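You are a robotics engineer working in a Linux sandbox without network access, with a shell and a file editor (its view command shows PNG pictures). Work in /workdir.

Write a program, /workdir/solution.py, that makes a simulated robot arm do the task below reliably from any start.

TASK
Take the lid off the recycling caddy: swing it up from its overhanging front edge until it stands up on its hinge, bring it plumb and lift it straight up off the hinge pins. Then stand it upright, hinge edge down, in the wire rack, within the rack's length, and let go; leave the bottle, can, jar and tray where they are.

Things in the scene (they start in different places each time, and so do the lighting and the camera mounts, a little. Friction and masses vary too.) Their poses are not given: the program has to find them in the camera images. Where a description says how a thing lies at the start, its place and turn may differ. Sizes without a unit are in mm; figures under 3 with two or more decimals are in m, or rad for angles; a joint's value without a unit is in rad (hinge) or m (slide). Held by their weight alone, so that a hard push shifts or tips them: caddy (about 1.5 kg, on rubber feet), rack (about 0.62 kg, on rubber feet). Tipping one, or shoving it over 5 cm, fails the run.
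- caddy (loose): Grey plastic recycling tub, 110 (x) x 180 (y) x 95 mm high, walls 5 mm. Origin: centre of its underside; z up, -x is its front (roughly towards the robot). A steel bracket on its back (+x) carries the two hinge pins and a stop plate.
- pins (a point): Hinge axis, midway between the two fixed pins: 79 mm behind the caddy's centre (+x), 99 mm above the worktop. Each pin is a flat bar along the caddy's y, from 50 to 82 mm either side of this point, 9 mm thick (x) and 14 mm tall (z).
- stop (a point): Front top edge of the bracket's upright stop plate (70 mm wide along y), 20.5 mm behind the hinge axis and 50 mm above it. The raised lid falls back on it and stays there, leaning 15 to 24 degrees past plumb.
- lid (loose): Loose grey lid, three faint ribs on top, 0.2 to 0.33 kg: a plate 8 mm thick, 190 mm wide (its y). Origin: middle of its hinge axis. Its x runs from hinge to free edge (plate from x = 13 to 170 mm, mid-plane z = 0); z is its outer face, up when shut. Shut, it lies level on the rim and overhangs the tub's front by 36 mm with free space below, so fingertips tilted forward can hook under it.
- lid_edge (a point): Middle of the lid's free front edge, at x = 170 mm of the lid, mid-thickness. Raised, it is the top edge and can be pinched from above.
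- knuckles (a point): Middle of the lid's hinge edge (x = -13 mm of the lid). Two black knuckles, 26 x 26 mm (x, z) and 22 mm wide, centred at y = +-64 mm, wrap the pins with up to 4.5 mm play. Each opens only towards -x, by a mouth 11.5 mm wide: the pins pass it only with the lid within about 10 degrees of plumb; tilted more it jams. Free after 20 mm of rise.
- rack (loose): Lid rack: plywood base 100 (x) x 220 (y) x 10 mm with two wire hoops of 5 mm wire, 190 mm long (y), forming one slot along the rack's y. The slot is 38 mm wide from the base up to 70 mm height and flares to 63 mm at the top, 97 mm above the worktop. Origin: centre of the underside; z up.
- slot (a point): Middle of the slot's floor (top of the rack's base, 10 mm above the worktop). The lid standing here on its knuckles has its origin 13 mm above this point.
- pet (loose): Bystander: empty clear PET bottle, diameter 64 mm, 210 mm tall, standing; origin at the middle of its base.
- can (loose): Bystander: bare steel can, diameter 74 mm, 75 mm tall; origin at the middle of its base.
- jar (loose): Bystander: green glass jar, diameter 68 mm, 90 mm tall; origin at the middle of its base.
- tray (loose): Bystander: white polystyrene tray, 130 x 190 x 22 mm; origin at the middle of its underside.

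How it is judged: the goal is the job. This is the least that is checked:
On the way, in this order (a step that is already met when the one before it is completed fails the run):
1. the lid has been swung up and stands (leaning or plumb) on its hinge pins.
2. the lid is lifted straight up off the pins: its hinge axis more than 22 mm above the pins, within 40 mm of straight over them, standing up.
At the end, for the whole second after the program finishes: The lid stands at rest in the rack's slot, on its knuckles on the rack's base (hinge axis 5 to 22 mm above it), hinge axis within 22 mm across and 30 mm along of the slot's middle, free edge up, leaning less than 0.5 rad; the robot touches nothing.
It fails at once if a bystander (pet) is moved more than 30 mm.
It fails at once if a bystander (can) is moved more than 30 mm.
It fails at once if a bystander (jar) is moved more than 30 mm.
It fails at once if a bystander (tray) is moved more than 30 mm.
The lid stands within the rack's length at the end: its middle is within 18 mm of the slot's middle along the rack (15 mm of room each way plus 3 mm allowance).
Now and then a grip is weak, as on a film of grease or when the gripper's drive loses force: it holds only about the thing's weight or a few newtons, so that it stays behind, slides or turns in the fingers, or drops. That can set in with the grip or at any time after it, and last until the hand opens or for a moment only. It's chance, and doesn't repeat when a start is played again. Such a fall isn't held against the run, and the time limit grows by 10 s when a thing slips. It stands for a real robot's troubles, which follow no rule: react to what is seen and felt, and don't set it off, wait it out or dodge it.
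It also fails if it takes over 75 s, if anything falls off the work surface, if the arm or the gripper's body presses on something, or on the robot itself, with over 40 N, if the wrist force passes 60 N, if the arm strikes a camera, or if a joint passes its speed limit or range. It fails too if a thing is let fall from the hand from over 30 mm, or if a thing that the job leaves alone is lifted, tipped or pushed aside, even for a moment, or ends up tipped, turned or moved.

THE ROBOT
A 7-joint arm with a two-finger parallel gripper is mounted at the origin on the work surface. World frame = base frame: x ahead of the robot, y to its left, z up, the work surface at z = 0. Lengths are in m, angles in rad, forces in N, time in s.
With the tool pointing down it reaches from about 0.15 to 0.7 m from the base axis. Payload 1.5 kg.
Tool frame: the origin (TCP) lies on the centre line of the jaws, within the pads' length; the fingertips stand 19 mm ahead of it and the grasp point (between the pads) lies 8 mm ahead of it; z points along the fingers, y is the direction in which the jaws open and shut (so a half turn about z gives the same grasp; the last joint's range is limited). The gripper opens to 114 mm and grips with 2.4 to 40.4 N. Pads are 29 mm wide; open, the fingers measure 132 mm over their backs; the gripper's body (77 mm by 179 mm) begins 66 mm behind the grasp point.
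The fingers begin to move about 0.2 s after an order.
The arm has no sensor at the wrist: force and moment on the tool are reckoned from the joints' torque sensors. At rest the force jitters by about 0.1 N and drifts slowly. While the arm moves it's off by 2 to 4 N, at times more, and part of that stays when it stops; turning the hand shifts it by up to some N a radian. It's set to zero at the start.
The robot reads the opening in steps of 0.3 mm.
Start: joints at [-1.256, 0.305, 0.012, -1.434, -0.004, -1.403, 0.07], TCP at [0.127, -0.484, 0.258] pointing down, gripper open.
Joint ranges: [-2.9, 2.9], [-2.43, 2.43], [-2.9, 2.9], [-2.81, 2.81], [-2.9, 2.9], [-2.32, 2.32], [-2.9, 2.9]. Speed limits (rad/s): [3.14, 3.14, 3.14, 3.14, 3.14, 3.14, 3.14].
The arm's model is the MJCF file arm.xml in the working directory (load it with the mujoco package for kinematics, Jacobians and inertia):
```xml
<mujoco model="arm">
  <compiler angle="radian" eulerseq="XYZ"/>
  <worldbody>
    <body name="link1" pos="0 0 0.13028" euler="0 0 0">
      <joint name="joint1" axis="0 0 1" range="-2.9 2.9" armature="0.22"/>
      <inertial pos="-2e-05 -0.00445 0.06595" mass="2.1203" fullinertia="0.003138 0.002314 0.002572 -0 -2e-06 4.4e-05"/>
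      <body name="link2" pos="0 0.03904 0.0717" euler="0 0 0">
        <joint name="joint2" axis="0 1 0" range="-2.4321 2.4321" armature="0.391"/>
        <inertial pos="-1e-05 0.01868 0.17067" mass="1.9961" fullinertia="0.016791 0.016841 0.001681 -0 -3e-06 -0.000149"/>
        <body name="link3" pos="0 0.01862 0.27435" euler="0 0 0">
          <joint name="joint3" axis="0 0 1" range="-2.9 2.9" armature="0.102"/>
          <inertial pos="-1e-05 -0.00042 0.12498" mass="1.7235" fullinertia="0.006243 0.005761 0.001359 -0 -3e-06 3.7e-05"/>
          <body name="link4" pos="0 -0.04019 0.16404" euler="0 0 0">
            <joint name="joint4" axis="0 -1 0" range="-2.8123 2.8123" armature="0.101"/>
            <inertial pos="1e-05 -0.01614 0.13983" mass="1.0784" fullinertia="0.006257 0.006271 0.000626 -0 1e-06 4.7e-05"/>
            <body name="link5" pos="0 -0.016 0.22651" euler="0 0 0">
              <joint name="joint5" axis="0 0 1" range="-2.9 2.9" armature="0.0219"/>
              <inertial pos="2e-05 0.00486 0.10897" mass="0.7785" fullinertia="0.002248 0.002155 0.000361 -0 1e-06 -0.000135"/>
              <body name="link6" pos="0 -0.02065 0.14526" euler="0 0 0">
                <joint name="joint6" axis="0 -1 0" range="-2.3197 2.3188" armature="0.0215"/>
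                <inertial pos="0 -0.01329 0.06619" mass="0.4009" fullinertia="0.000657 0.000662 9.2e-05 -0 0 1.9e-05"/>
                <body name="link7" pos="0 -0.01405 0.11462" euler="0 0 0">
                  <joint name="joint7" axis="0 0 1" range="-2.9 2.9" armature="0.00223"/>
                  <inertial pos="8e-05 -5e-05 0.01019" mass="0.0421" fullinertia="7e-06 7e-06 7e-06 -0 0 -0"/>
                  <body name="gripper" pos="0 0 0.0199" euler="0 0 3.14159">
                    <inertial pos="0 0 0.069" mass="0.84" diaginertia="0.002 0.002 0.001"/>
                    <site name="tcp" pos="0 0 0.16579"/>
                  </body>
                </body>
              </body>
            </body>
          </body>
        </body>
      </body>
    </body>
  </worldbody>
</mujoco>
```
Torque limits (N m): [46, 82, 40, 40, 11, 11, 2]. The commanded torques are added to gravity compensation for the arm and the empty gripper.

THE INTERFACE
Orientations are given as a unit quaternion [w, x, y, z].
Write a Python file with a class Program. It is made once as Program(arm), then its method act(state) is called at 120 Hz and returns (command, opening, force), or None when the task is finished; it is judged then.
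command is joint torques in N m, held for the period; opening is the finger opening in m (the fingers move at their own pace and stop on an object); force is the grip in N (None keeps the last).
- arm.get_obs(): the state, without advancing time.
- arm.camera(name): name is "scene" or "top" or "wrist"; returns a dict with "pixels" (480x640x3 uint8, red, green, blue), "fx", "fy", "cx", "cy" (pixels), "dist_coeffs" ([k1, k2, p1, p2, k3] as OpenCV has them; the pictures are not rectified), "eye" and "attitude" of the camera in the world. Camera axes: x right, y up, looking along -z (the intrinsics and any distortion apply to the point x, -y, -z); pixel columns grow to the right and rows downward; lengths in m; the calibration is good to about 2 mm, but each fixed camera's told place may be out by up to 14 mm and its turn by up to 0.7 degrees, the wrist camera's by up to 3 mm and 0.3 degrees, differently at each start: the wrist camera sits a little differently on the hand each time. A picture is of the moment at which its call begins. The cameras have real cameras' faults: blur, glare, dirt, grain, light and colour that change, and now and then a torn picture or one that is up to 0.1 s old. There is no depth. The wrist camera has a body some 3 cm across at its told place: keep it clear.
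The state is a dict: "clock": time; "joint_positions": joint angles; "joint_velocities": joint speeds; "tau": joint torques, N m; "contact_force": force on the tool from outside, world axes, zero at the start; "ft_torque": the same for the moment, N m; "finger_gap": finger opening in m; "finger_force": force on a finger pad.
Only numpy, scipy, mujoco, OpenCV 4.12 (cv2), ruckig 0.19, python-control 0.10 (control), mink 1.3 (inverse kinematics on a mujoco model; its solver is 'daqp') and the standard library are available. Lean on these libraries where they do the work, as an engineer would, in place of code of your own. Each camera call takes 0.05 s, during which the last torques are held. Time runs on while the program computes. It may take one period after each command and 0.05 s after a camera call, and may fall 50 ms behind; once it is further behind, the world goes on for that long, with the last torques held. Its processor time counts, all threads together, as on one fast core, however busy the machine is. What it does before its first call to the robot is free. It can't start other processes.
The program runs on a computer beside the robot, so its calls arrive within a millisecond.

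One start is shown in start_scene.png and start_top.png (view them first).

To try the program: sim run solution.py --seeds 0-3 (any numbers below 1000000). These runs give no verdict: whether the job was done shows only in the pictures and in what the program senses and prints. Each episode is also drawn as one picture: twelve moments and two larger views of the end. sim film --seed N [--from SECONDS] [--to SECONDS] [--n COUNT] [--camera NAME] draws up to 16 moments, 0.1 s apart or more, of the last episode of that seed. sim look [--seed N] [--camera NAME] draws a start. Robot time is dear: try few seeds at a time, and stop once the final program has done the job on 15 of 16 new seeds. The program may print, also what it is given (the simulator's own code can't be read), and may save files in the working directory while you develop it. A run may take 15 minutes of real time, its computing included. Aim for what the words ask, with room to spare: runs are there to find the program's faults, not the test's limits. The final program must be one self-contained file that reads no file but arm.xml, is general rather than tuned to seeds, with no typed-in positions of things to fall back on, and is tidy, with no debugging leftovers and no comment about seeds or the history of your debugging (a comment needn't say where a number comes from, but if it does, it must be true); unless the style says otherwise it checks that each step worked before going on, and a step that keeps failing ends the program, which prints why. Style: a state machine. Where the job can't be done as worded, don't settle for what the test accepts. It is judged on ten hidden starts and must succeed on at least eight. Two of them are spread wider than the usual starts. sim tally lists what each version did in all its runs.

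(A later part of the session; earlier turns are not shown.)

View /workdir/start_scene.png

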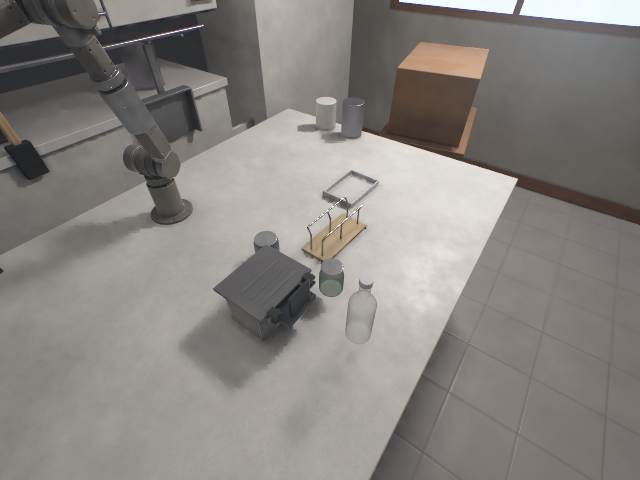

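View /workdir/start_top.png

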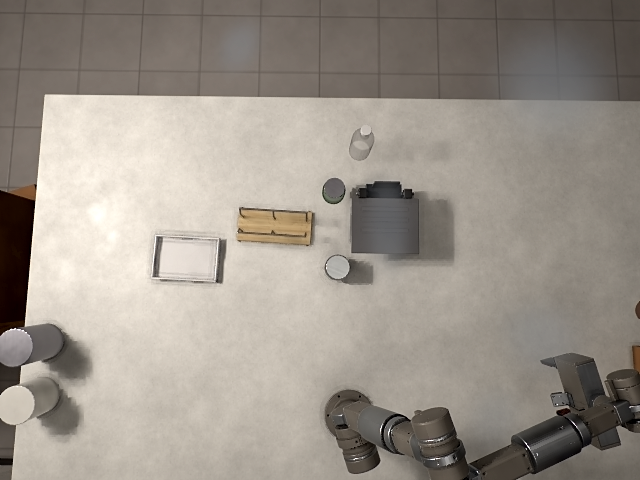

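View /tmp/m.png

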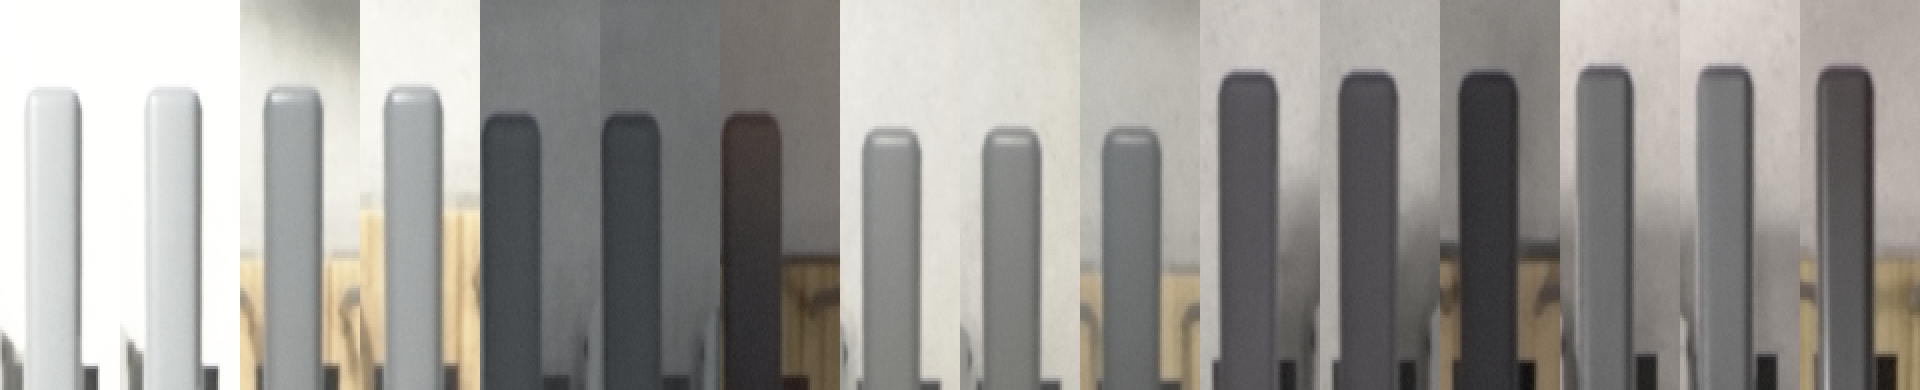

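```bash
cd /workdir; python - <<'E'
s=open('solution.py').read()
def rep(a,b):
    global s
    assert s.count(a)==1,a
    s=s.replace(a,b)
rep("""        strength = (seen * step / (step + 0.08)).sum(1) / np.maximum(seen.sum(1), 1)
""","""        strength = (seen * np.log(step / (step + 0.25) + 0.03)).sum(1) / np.maximum(seen.sum(1), 1)
""")
rep("weight * np.log(strength + 0.02)","weight * strength")
rep("    score = np.exp(total / np.maximum(weights, 1e-6)) * np.minimum(weights / 2.5, 1.0)","    # The geometric mean of the edges' strengths, cut down if fewer than three are in view.\n    score = np.exp(total / np.maximum(weights, 1e-6)) * np.minimum(weights / 3, 1.0) ** 3")
rep("LID_SEEN = 0.35 ","LID_SEEN = 0.24 ")
rep("LIFT = 0.034","LIFT = 0.038");rep("= 0.006, 0.010","= 0.009, 0.010");rep("support > 0.6","support > 0.5")
rep("MAX_TRIES = 4","MAX_TRIES = 4\nLAST_RESEAT = 56.0                      # latest time at which reseating the lid may begin")
a=s.index("    def see_lid");b=s.index("    def holding")
s=s[:a]+'''    def see_lid(self, frame, last_row, **grid):
        """The upright lid's likeliest stance in the wrist picture; a poor one is retaken."""
        stances = []
        while len(stances) < 2 and all(stance.score < LID_SEEN for stance in stances):
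            stances.append((yield from self.robot.look(
                "wrist", lambda view: match_upright_lid(view, frame(), last_row, **grid))))
            print('  see', ' '.join('%.4f' % v for v in stances[-1]))
        return max(stances)

    def held_frame(self):
        return self.grasp.lid_frame(*self.robot.hand_frame())

    def update_slip(self):
        stance = yield from self.see_lid(
            self.held_frame, ABOVE_FINGERS, along=self.gripped.along,
            across=self.gripped.across + steps(-0.0009, 0.0009, 0.0003),
            rise=steps(-GRIP_DEPTH, 0.004, 0.001))
        self.slip = max(-stance.rise, 0.0)

'''+s[b:]
rep('''        if (yield from self.see_on_stop()) is None:
''','''        stance = yield from self.see_lid(
            lambda: self.hinge.frame(PIN_HEIGHT), ABOVE_PALM, along=steps(-0.009, 0.009, 0.001),
            rise=[-0.003, 0.0, 0.003], lean=steps(0.15, 0.5, 0.004))
        if stance.score < LID_SEEN:
''')
rep('''        if not self.holding():
            return self.retry("the jaws did not shut on the lid", self.check_of_stand())
        self.slip = 0.0
''','''        if not self.holding():
            self.ruled_out.add(self.check_of_stand())
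            return self.retry("the jaws did not shut on the lid", self.next_check())
        self.ruled_out.clear()
        self.slip, self.seated = 0.0, False
''')
rep('''    def check_of_stand(self):
        return State.CHECK_CADDY if self.stand.height == PIN_HEIGHT else State.CHECK_RACK

''','')
rep('''    # ---- the states
''','''    def check_of_stand(self):
        return State.CHECK_CADDY if self.stand.height == PIN_HEIGHT else State.CHECK_RACK

    def next_check(self):
        """The nearer of the places where a lost lid may still be."""
        def distance(check):
            place = self.slot if check is State.CHECK_RACK else self.hinge
            return np.linalg.norm(place.point() - self.robot.pose.position)
        checks = {State.CHECK_RACK, State.CHECK_CADDY} - self.ruled_out
        if not checks:
            raise Failure("the lid is found neither on its pins nor in the rack, "
                          "and this program cannot pick up a fallen lid")
        return min(checks, key=distance)

    # ---- the states
''')
rep('return self.retry("the lid left the fingers", self.check_of_stand())','return self.retry("the lid left the fingers", self.next_check())')
rep('return self.retry("the lid dropped", State.CHECK_RACK)','return self.retry("the lid dropped", self.next_check())')
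rep('''        if short > 0.05 and self.holding():
''','''        if not self.holding():
            return self.retry("the lid dropped", self.next_check())
        if short > 0.02:
''')
rep('''        return State.RELEASE

''','''        self.seated = True
        return State.RELEASE

''')
rep('''        yield from self.let_go()
        return State.CHECK_RACK
''','''        yield from self.let_go()
        yield from self.rise_clear()
        return State.CHECK_RACK
''')
a=s.index("        if stance is None:\n            return self.retry(\"the lid is not seen in the rack")
s=s[:a]+'''        if stance.score < LID_SEEN:
            self.ruled_out.add(State.CHECK_RACK)
            return self.retry("the lid is not seen in the rack", self.next_check())
        if self.seated and abs(stance.along) < OFF_CENTRE_ALLOWED:
            return State.DONE
        fault = f"the lid stands {1000 * abs(stance.along):.0f} mm off centre"
        if not self.seated:
            fault += " and was not set down there"
        if self.robot.clock > LAST_RESEAT:
            raise Failure(f"{fault}, with no time left to reseat it")
        self.stand = Stand(self.slot.moved(0.0, stance.along), SEATED, stance.lean)
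        return self.retry(fault, State.CAGE)

    def check_caddy(self):
        """On its pins, the lid is either shut or on its stop, where the jaws feel for it."""
        yield from self.let_go()
        yield from self.rise_clear()
        middle = self.hinge.moved(-LID_CENTRE)
        shut = yield from self.measure(SHUT_LID, middle, self.grasp.spin, HIGH_VIEW, 1)
        if shut is not None and np.hypot(shut.x - middle.x, shut.y - middle.y) < 0.015:
            return self.retry("the lid is shut", State.SWING)
        self.stand = Stand(self.hinge, PIN_HEIGHT, STOP_LEAN)
        return self.retry("the lid is not shut", State.CAGE)
'''
rep("def measure(self, plate, guess, spin):","def measure(self, plate, guess, spin, view=LOW_VIEW, pictures=3):")
rep("        for _ in range(3):\n            yield from self.robot.travel(view_pose(guess, spin, LOW_VIEW))","        for _ in range(pictures):\n            yield from self.robot.travel(view_pose(guess, spin, view))")
rep("def measure(self, plate, guess, spin, view=LOW_VIEW, pictures=3):","def measure(self, plate, guess, spin, vantage=LOW_VIEW, pictures=3):");rep("view_pose(guess, spin, view)","view_pose(guess, spin, vantage)")
rep("def view_pose(place, spin, view):","def view_pose(place, spin, vantage):");rep("height, offset = view\n","height, offset = vantage\n")
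rep("HIGH_VIEW, 1)","HIGH_VIEW, 2)")
rep("        self.jams = 0\n","        self.jams = 0\n        self.seated = False                     # whether it was set down on the rack's base\n        self.ruled_out = set()                  # checks that found no lid\n")
rep('''        top = self.stand.height + LID_FRONT + FINGERTIP + 0.015
        if pose.z < top:''','''        top = self.stand.height + LID_FRONT + FINGERTIP + 0.020
        if pose.z < top - 0.001:''')
rep("""        above = cage.shifted([0, 0, GRIP_DEPTH + 0.015])
""","""        above = cage._replace(z=HIGH_VIEW[0])
""")
rep('''        yield from self.robot.travel(cage, 0.08)''','''        yield from self.robot.travel(cage, 0.12)''')
open('solution.py','w').write(s)
E
python dev/match.py dev/run_17992170263.pkl dev/run_1799217[3]* | grep -v dev | tr -d '[]' | awk '{a[$1]=a[$1] sprintf(" %.2f(%.0f)",$2,$5*1000)} END{for(k in a)print k,a[k]}' | sort
cat > dev/fault1.py <<'E'

# ======== fault injection: lid stays behind at the first lift; first placement 22 mm off centre ========
_Logged = Program
class Program(_Logged):
    def act(s, st):
        r = super().act(st)
        if r is None: return r
        if s.state is State.LIFT and s.tries[State.LIFT] == 1 or s.state is State.PUT_BACK and s.robot.opening == 0:
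            r = (r[0], 0.0105, r[2])
        return r
    def lift(s):
        if s.tries[State.LIFT] == 1: yield from s.robot.wait(0.4)
        return (yield from super().lift())
    def enter(s, state):
        if state is State.CARRY and not s.tries[state]: s.true = s.slot; s.slot = s.slot.moved(0.004, 0.022)
        if state is State.CHECK_RACK: s.slot = s.true
        super().enter(state)
E
cat solution.py dev/tail.py dev/fault1.py > trial.py; sim run trial.py --seeds 6; python dev/show.py
```

View /tmp/m.png

View /tmp/p.png

```text
CARRY  0.44(-5)
CHECK_RACK  0.27(0) 0.36(0) 0.32(0) 0.38(0)
FIND_LID  0.14(-3) 0.12(-3) 0.13(3) 0.13(0) 0.18(0) 0.12(-3) 0.26(3) 0.17(-3) 0.16(0) 0.19(-3)
FIND_RACK  0.16(0) 0.17(0) 0.20(0) 0.18(0) 0.21(0)
GRIP  0.39(0) 0.41(0) 0.56(0) 0.54(0) 0.46(0)
LIFT  0.35(1) 0.27(-2) 0.56(0) 0.58(0) 0.41(1)
LOWER  0.37(1) 0.62(-1) 0.51(0) 0.63(0) 0.50(-1)
RELEASE  0.38(0)
SWING  0.31(-3) 0.34(3) 0.46(-3) 0.59(0) 0.49(-3)
seed 6: ran (49.03 s, 0.23 s of it while the program computed)
  peaks (forces smoothed over 0.04 s; joint_speed as a share of its limit): {'wrist_N': 5.51, 'joint_speed': 0.65}
  printed:
    0.49 -> FIND_RACK
      measure rack 0.47 0.85 [ 0.6542 -0.2162 -0.0787]
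    4.42 -> FIND_LID
      measure lid 0.73 0.95 [ 0.5146  0.2931 -0.0518]
      measure lid 0.75 0.975 [ 0.5143  0.2953 -0.0537]
    9.96 -> SWING
      see 0.5254 0.0000 0.0020 0.0000 0.3140
    19.04 -> GRIP
      see 0.4506 0.0000 0.0023 0.0000 0.0000
    21.73 -> LIFT
      see 0.4286 -0.0003 0.0023 -0.0390 0.0000
    LIFT: the lid slipped 39 mm; going to PUT_BACK.
    24.05 -> PUT_BACK
    25.87 -> GRIP
      see 0.4260 0.0003 0.0020 0.0000 0.0000
    27.95 -> LIFT
      see 0.3930 -0.0000 0.0020 0.0000 0.0000
    29.87 -> CARRY
    32.67 -> LOWER
      see 0.4175 -0.0000 0.0020 -0.0010 0.0000
      short 0.0008
    35.16 -> RELEASE
    37.62 -> CHECK_RACK
      see 0.2303 0.0000 0.0235 0.0000 0.0240
      see 0.2287 0.0000 0.0235 0.0000 0.0240
    CHECK_RACK: the lid is not seen in the rack; going to CHECK_CADDY.
    38.97 -> CHECK_CADDY
      measure lid 0.33 0.55 [ 0.5514  0.2992 -0.1156]
      measure lid 0.34 0.85 [ 0.5604  0.3096 -0.0512]
    CHECK_CADDY: the lid is not shut; going to CAGE.
    42.62 -> CAGE
    45.00 -> GRIP
    Stopped in GRIP: the lid is found neither on its pins nor in the rack, and this program cannot pick up a fallen lid.
    dev/run_17992176323.pkl
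seed 6 drawn, picture: /workdir/pics/film_9_6.png
1 run
```

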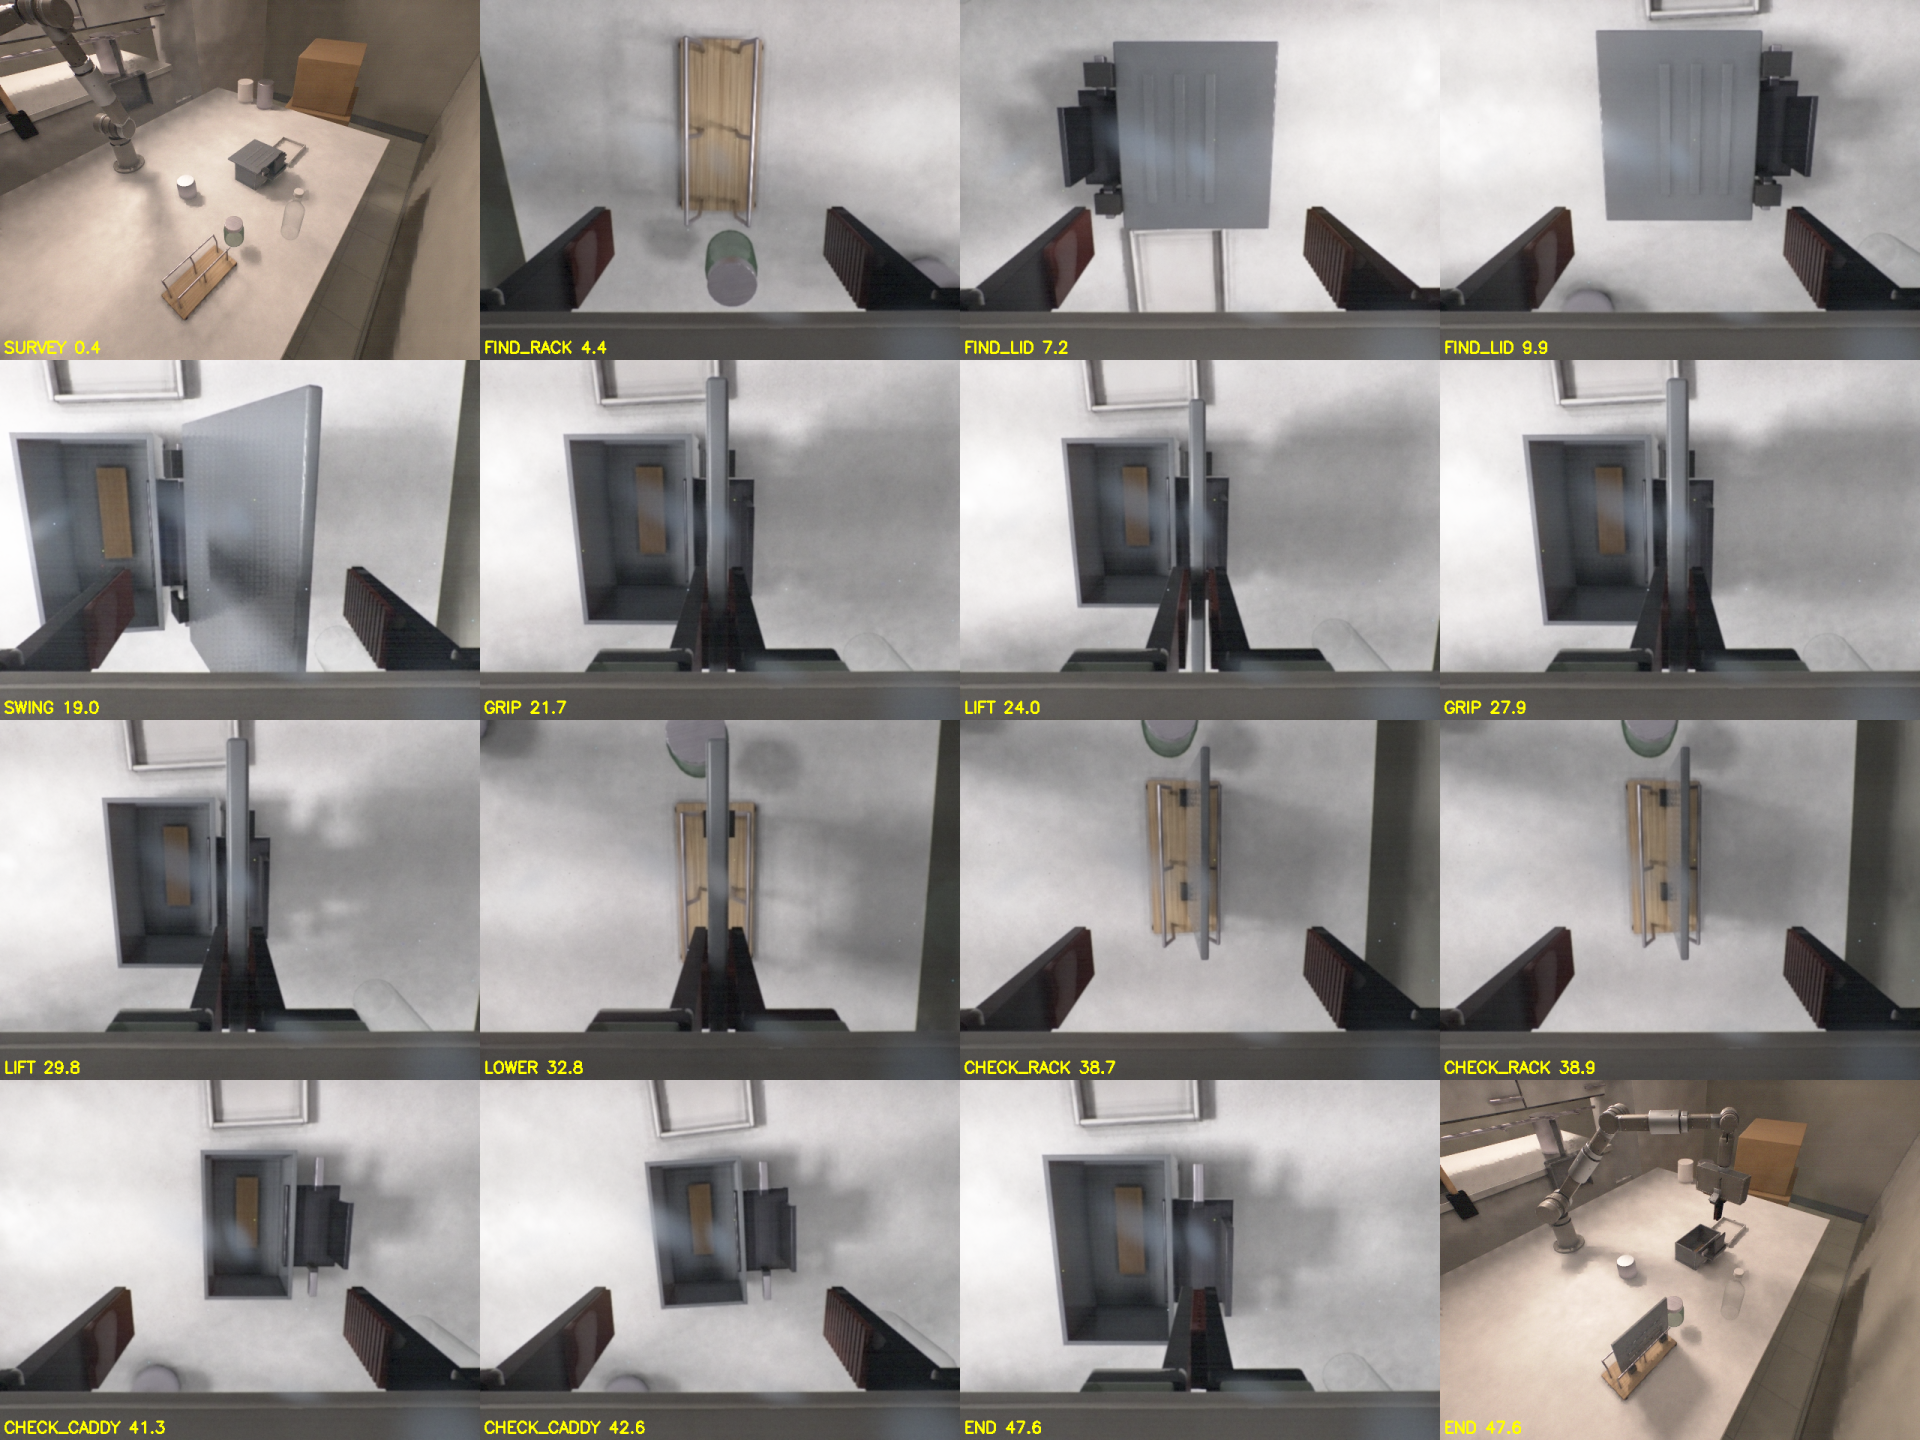

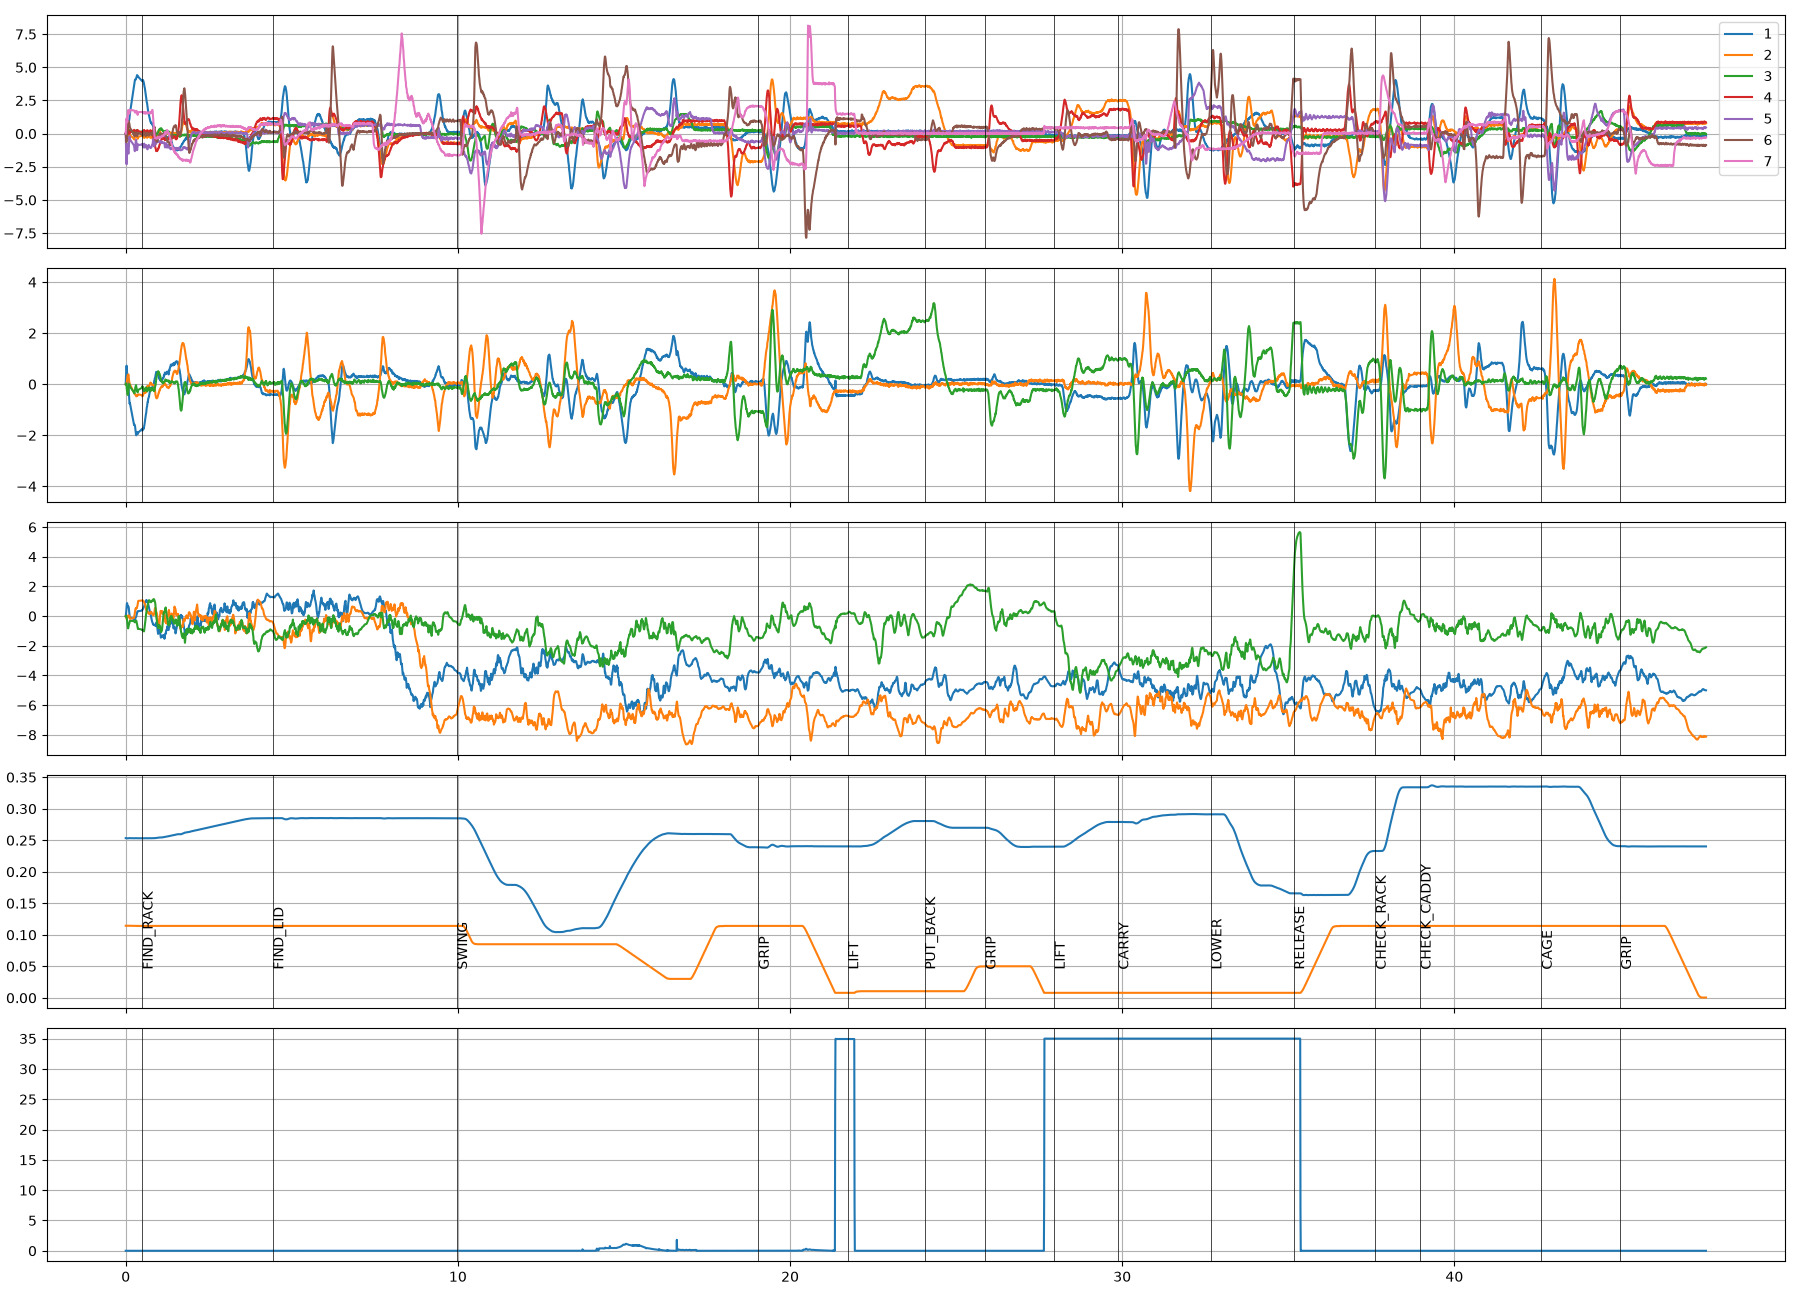

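```bash
cd /workdir; python - <<'E'
s=open('solution.py').read()
def rep(a,b):
    global s
    assert s.count(a)==1,a
    s=s.replace(a,b)
rep('''    """The stance whose silhouette best meets the picture's edges, out of a grid of them.

    The frame is that of a plumb lid: origin on its hinge axis, x across it and z up it.
''','''    """The stance whose outline best meets the picture's edges, out of a grid of them.

    The frame is that of a plumb lid: origin on its hinge axis, x across it and z up it.
    The outline is the silhouette or, since the lid's faces turn to mirrors when seen at a
    grazing angle, the rim of its top edge alone, whichever matches better.
''')
rep("total, weights = np.zeros((2, len(grid)))","total, weights = np.zeros((2, 2, len(grid)))")
rep('''        outline = np.flatnonzero(faces_eye[end_i][:, i] != faces_eye[end_j][:, j])
        if not outline.size:
            continue
''','''        on_rim = (2, 1) in ((i, end_i), (j, end_j))
        on_silhouette = faces_eye[end_i][:, i] != faces_eye[end_j][:, j]
        used = np.flatnonzero(on_silhouette | on_rim)
        if not used.size:
            continue
''')
rep("origin[outline, None] + edge @ axes[outline]","origin[used, None] + edge @ axes[used]")
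rep('''        total[outline] += weight * strength
        weights[outline] += weight
''','''        weight = np.array([weight * on_silhouette[used], weight * on_rim])
        total[:, used] += weight * strength
        weights[:, used] += weight
''')
rep("*grid[score.argmax()])","*grid[score.max(0).argmax()])")
open('solution.py','w').write(s)
E
cat > dev/tab.sh <<'E'
python dev/match.py "$@" | grep -v dev | tr -d '[]' | awk '{a[$1]=a[$1] sprintf(" %.2f(%.0f,%.0f)",$2,$4*1000,$5*1000)} END{for(k in a)print k,a[k]}' | sort
E
sh dev/tab.sh dev/run_17992170263.pkl dev/run_1799217[36]*
```

```text
CARRY  0.44(0,-5)
CHECK_CADDY  0.13(-6,0) 0.13(-0,3)
CHECK_RACK  0.39(1,0) 0.36(-2,0) 0.37(-4,0) 0.38(4,0) 0.42(24,0) 0.43(24,0)
FIND_LID  0.14(-4,-3) 0.12(8,-3) 0.13(-9,3) 0.13(-2,0) 0.18(-9,0) 0.12(8,-3) 0.26(9,3) 0.17(-4,-3) 0.16(-7,0) 0.19(2,-3) 0.12(-0,0) 0.15(-9,0)
FIND_RACK  0.25(-24,0) 0.24(42,0) 0.26(-41,0) 0.30(32,0) 0.31(-41,0) 0.32(-50,0)
GRIP  0.39(0,0) 0.41(1,0) 0.56(-2,0) 0.54(-2,0) 0.46(2,0) 0.45(2,0) 0.43(2,0)
LIFT  0.35(0,1) 0.27(1,-2) 0.56(-2,0) 0.58(-2,0) 0.41(2,1) 0.43(2,-39) 0.39(2,0)
LOWER  0.37(0,1) 0.62(1,-1) 0.51(-2,0) 0.63(-2,0) 0.50(2,-1) 0.42(2,-1)
RELEASE  0.38(1,0)
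SWING  0.31(1,-3) 0.45(2,3) 0.48(-2,-3) 0.59(-1,0) 0.49(2,-3) 0.53(2,0)
```

```bash
cd /workdir; python - <<'E'
s=open('solution.py').read()
def rep(a,b):
    global s
    assert s.count(a)==1,a
    s=s.replace(a,b)
rep("LID_SEEN = 0.24                         # least score of a true match","LID_SEEN, LID_SEEN_IN_RACK = 0.24, 0.33     # least scores; the rack's rails resemble the lid")
a=s.index("        if stance.score < LID_SEEN:\n            self.ruled_out.add");b=s.index("    def check_caddy")
s=s[:a]+'''        seen = stance.score > LID_SEEN_IN_RACK
        if not self.seated:
            fault = "the lid may have fallen into the rack"
        elif not seen:
            raise Failure("the lid was set down in the rack, but the camera cannot confirm it")
        elif abs(stance.along) > OFF_CENTRE_ALLOWED:
            fault = f"the lid stands {1000 * abs(stance.along):.0f} mm off centre"
        else:
            return State.DONE
        if self.robot.clock > LAST_RESEAT:
            raise Failure(f"{fault}, and there is no time left to reseat it")
        along, lean = (stance.along, stance.lean) if seen else (0.0, 0.0)
        self.stand = Stand(self.slot.moved(0.0, along), SEATED, lean)
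        return self.retry(fault, State.CAGE)

'''+s[b:]
open('solution.py','w').write(s)
E
cat > dev/fault2.py <<'E'

# ======== fault injection: hinge place 6 mm out at the first grip; hand opened and withdrawn after the jam test ========
_Logged = Program
class Program(_Logged):
    def enter(s, state):
        if state is State.GRIP and not s.tries[state]:
            s.stand = s.stand._replace(place=s.hinge.moved(-0.006))
        super().enter(state)
    def lower(s):
        if s.tries[State.LOWER] == 1:
            yield from s.robot.move(s.grasp.pose(s.slot.moved(0.005, 0.012), SEATED + 0.028, 0.12), 0.15)
            s.robot.opening = 0.04
            yield from s.robot.wait(0.6)
            s.stand = Stand(s.slot, SEATED, 0.0)
            return s.retry("the lid dropped", s.next_check())
        return (yield from super().lower())
E
cat solution.py dev/tail.py dev/fault1.py > trial.py; sim run trial.py --seeds 8; cat solution.py dev/tail.py dev/fault2.py > trial.py; sim run trial.py --seeds 9;  python dev/show.py
```

View /tmp/m.png

View /tmp/p.png

```text
seed 8: ran (38.23 s, 0.24 s of it while the program computed)
  peaks (forces smoothed over 0.04 s; joint_speed as a share of its limit): {'wrist_N': 7.53, 'joint_speed': 0.65}
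  printed:
    0.55 -> FIND_RACK
      measure rack 0.36 0.875 [ 0.444  -0.0877 -0.0621]
    3.16 -> FIND_LID
      measure lid 0.64 0.95 [0.4841 0.2696 0.1254]
      measure lid 0.64 0.95 [0.4816 0.2709 0.1256]
    7.72 -> SWING
      see 0.4591 0.0000 0.0020 -0.0030 0.2940
    17.79 -> GRIP
      see 0.4574 -0.0020 0.0015 0.0000 0.0000
    20.48 -> LIFT
      see 0.5348 -0.0017 0.0015 -0.0410 0.0000
    LIFT: the lid slipped 41 mm; going to PUT_BACK.
    22.80 -> PUT_BACK
    24.62 -> GRIP
      see 0.4244 -0.0015 0.0013 0.0000 0.0000
    26.70 -> LIFT
      see 0.5428 -0.0018 0.0013 0.0000 0.0000
    28.62 -> CARRY
    30.82 -> LOWER
      see 0.6892 -0.0015 0.0013 0.0000 0.0000
      short 0.0014
    33.29 -> RELEASE
    35.67 -> CHECK_RACK
      see 0.3194 0.0000 0.0235 0.0000 0.0120
    Stopped in CHECK_RACK: the lid was set down in the rack, but the camera cannot confirm it.
    dev/run_17992177478.pkl
seed 8 drawn, picture: /workdir/pics/film_10_8.png
1 run
seed 9: ran (36.57 s, 0.19 s of it while the program computed)
  peaks (forces smoothed over 0.04 s; joint_speed as a share of its limit): {'wrist_N': 12.53, 'joint_speed': 0.64}
  printed:
    0.56 -> FIND_RACK
      measure rack 0.44 0.7 [0.6109 0.0791 0.1833]
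    3.88 -> FIND_LID
      measure lid 0.53 0.925 [ 0.461  -0.194   0.1216]
      measure lid 0.52 1.0 [ 0.4601 -0.1984  0.1217]
    8.33 -> SWING
      see 0.5235 0.0000 -0.0020 -0.0030 0.2980
    17.56 -> GRIP
      see 0.5188 -0.0005 -0.0017 0.0000 0.0000
    20.32 -> LIFT
    LIFT: the lid is caught; going to PUT_BACK.
    21.01 -> PUT_BACK
    22.58 -> GRIP
      see 0.5145 -0.0005 -0.0010 0.0000 0.0000
    24.39 -> LIFT
    LIFT: the lid is caught; going to PUT_BACK.
    25.01 -> PUT_BACK
    26.57 -> GRIP
      see 0.5354 -0.0005 -0.0012 0.0000 0.0000
    28.38 -> LIFT
    LIFT: the lid is caught; going to PUT_BACK.
    28.97 -> PUT_BACK
    30.46 -> GRIP
      see 0.4805 -0.0005 0.0000 0.0000 0.0000
    32.26 -> LIFT
    LIFT: the lid is caught; going to PUT_BACK.
    33.17 -> PUT_BACK
    35.17 -> GRIP
    Stopped in GRIP: this step has already been tried 4 times.
    dev/run_17992177993.pkl
seed 9 drawn, picture: /workdir/pics/film_11_9.png
1 run
```

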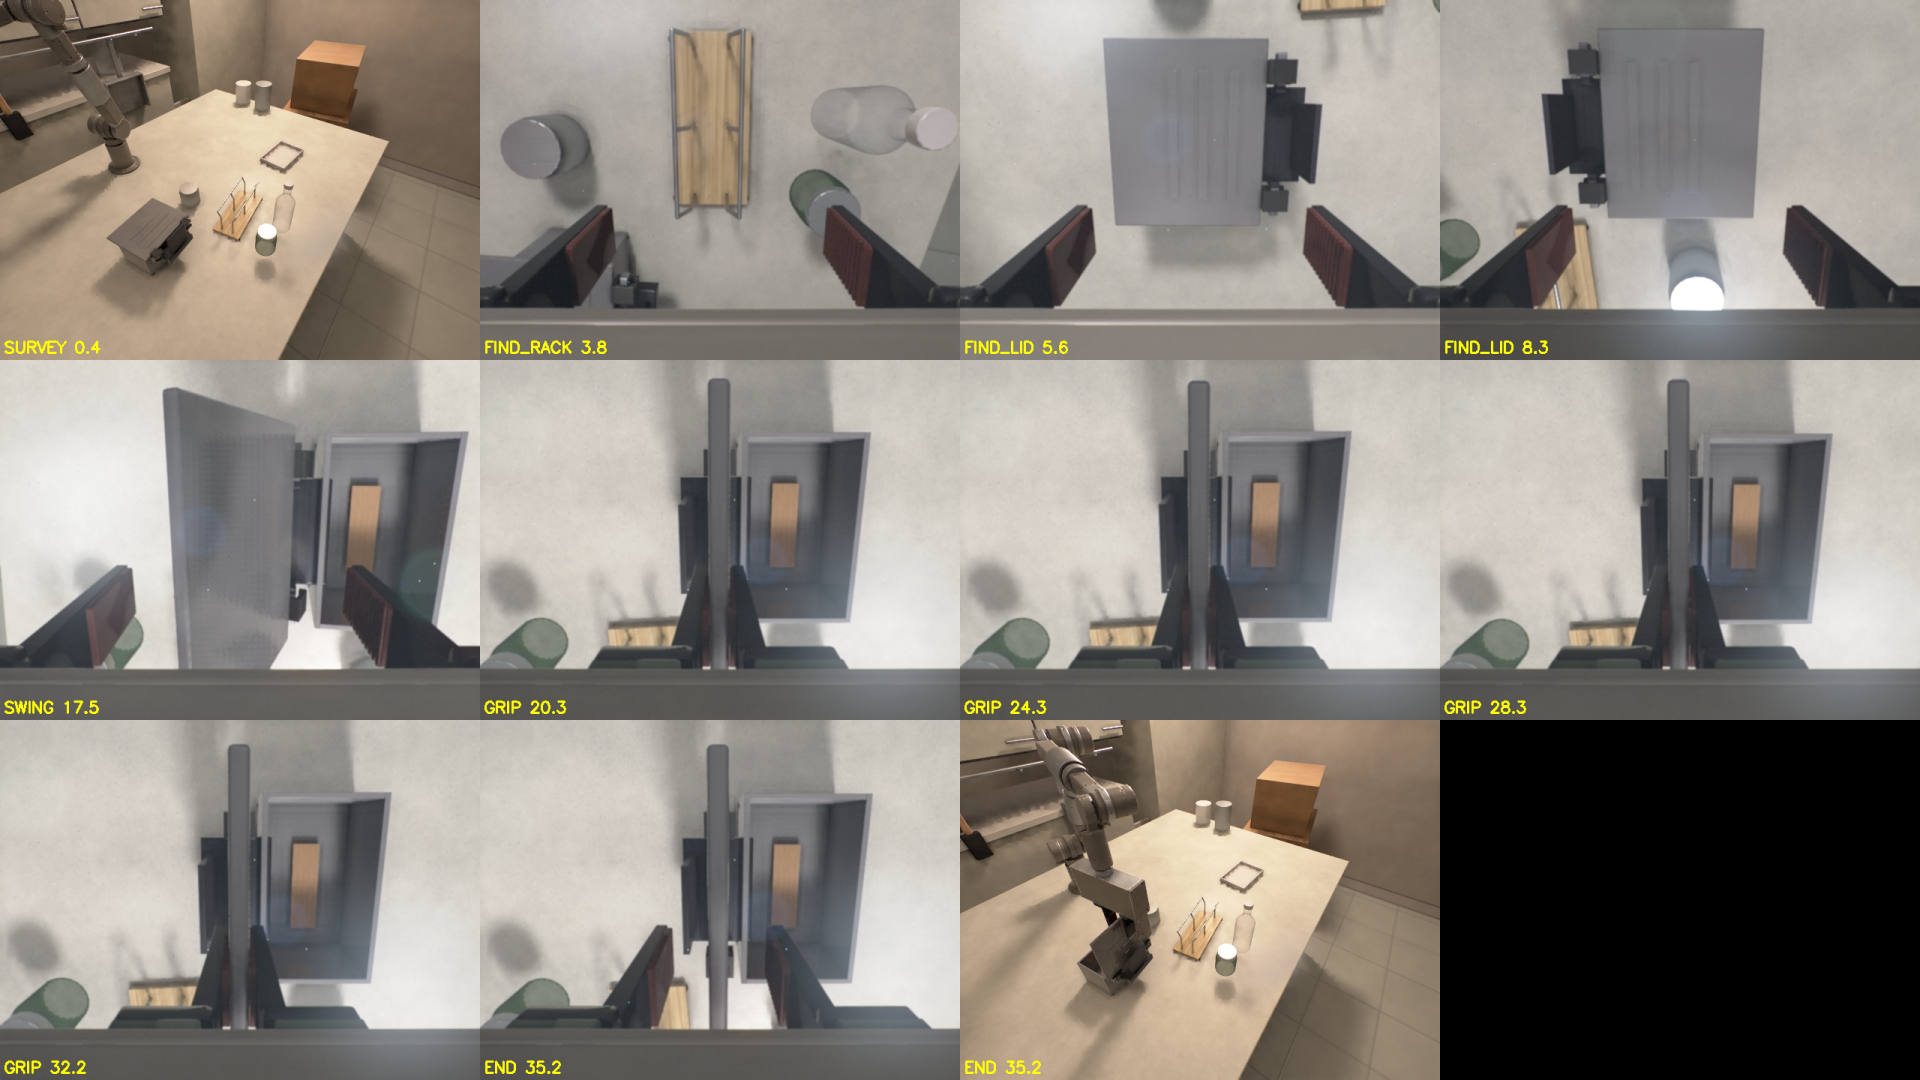

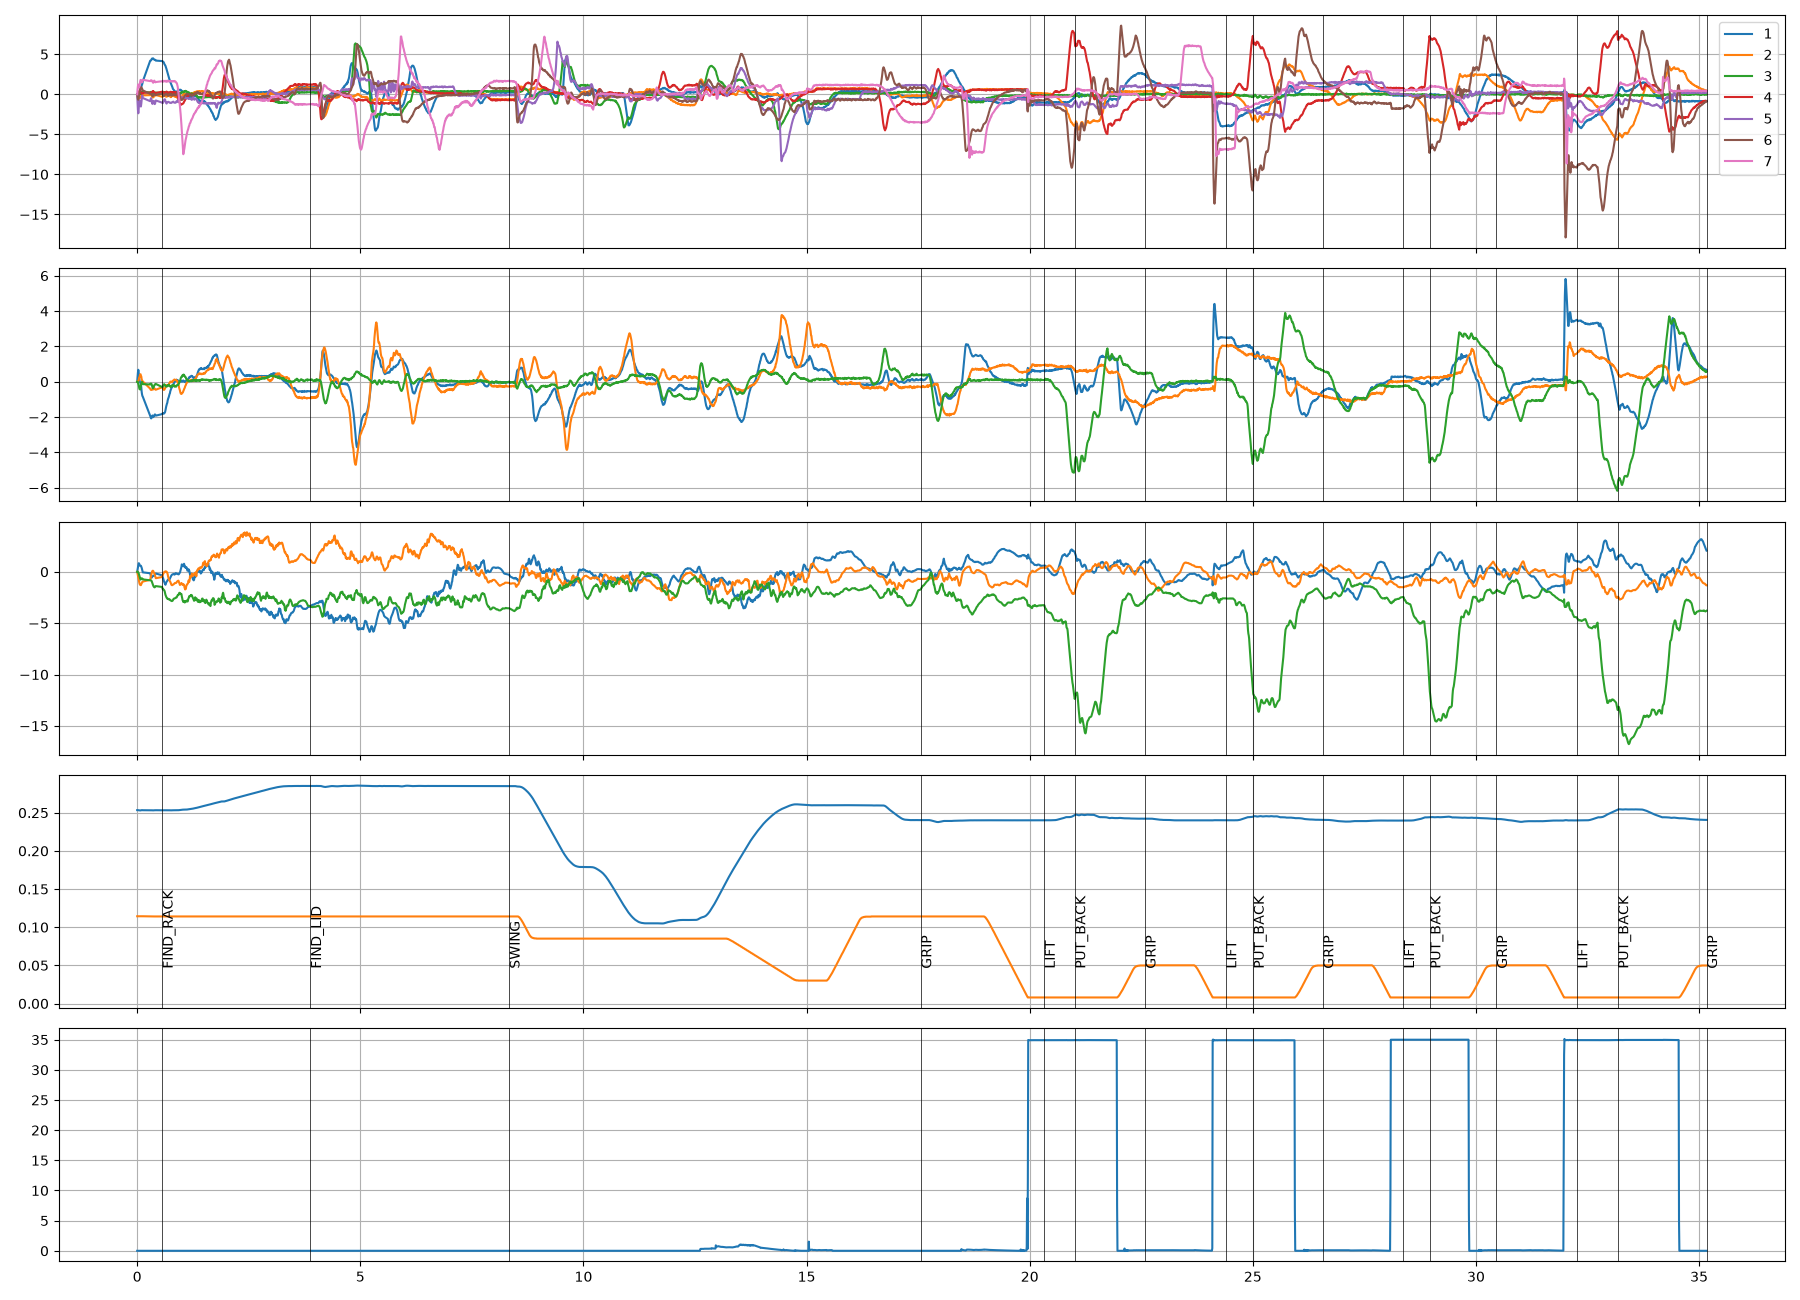

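```bash
cd /workdir; cat > dev/lifts.py <<'E'
import sys;sys.path.insert(0,'.')
from solution import *
import pickle,glob,itertools
import matplotlib;matplotlib.use('Agg');import matplotlib.pyplot as P
K=Kinematics();f,ax=P.subplots(3,1,figsize=(16,14))
for fn in sys.argv[1:]:
    log=pickle.load(open(fn,'rb'))[0]
    for k,g in itertools.groupby(log,lambda l:l[2]):
        if k!='LIFT':continue
        g=list(g);pa=np.array([K.hand_frame(l[0]['joint_positions'])[0] for l in g]);pd=np.array([K.hand_frame(l[1])[0] for l in g]);F=np.array([l[3] for l in g])
        r=1e3*(pd[:,2]-pd[0,2]);lag=1e3*(pd-pa)[:,2]
        ax[0].plot(r,lag-lag[0],label=fn[-10:-4]);ax[1].plot(r,F[:,2]-F[0,2]);ax[2].plot(r,1e3*(pa[:,2]-pa[0,2]))
ax[0].legend(ncol=4);[a.grid() for a in ax];ax[2].set_xlim(0,15);ax[2].set_ylim(0,15);P.tight_layout();P.savefig('/tmp/p.png')
E
python dev/lifts.py $(ls dev/run_* | tail -n +2)
```

View /tmp/p.png

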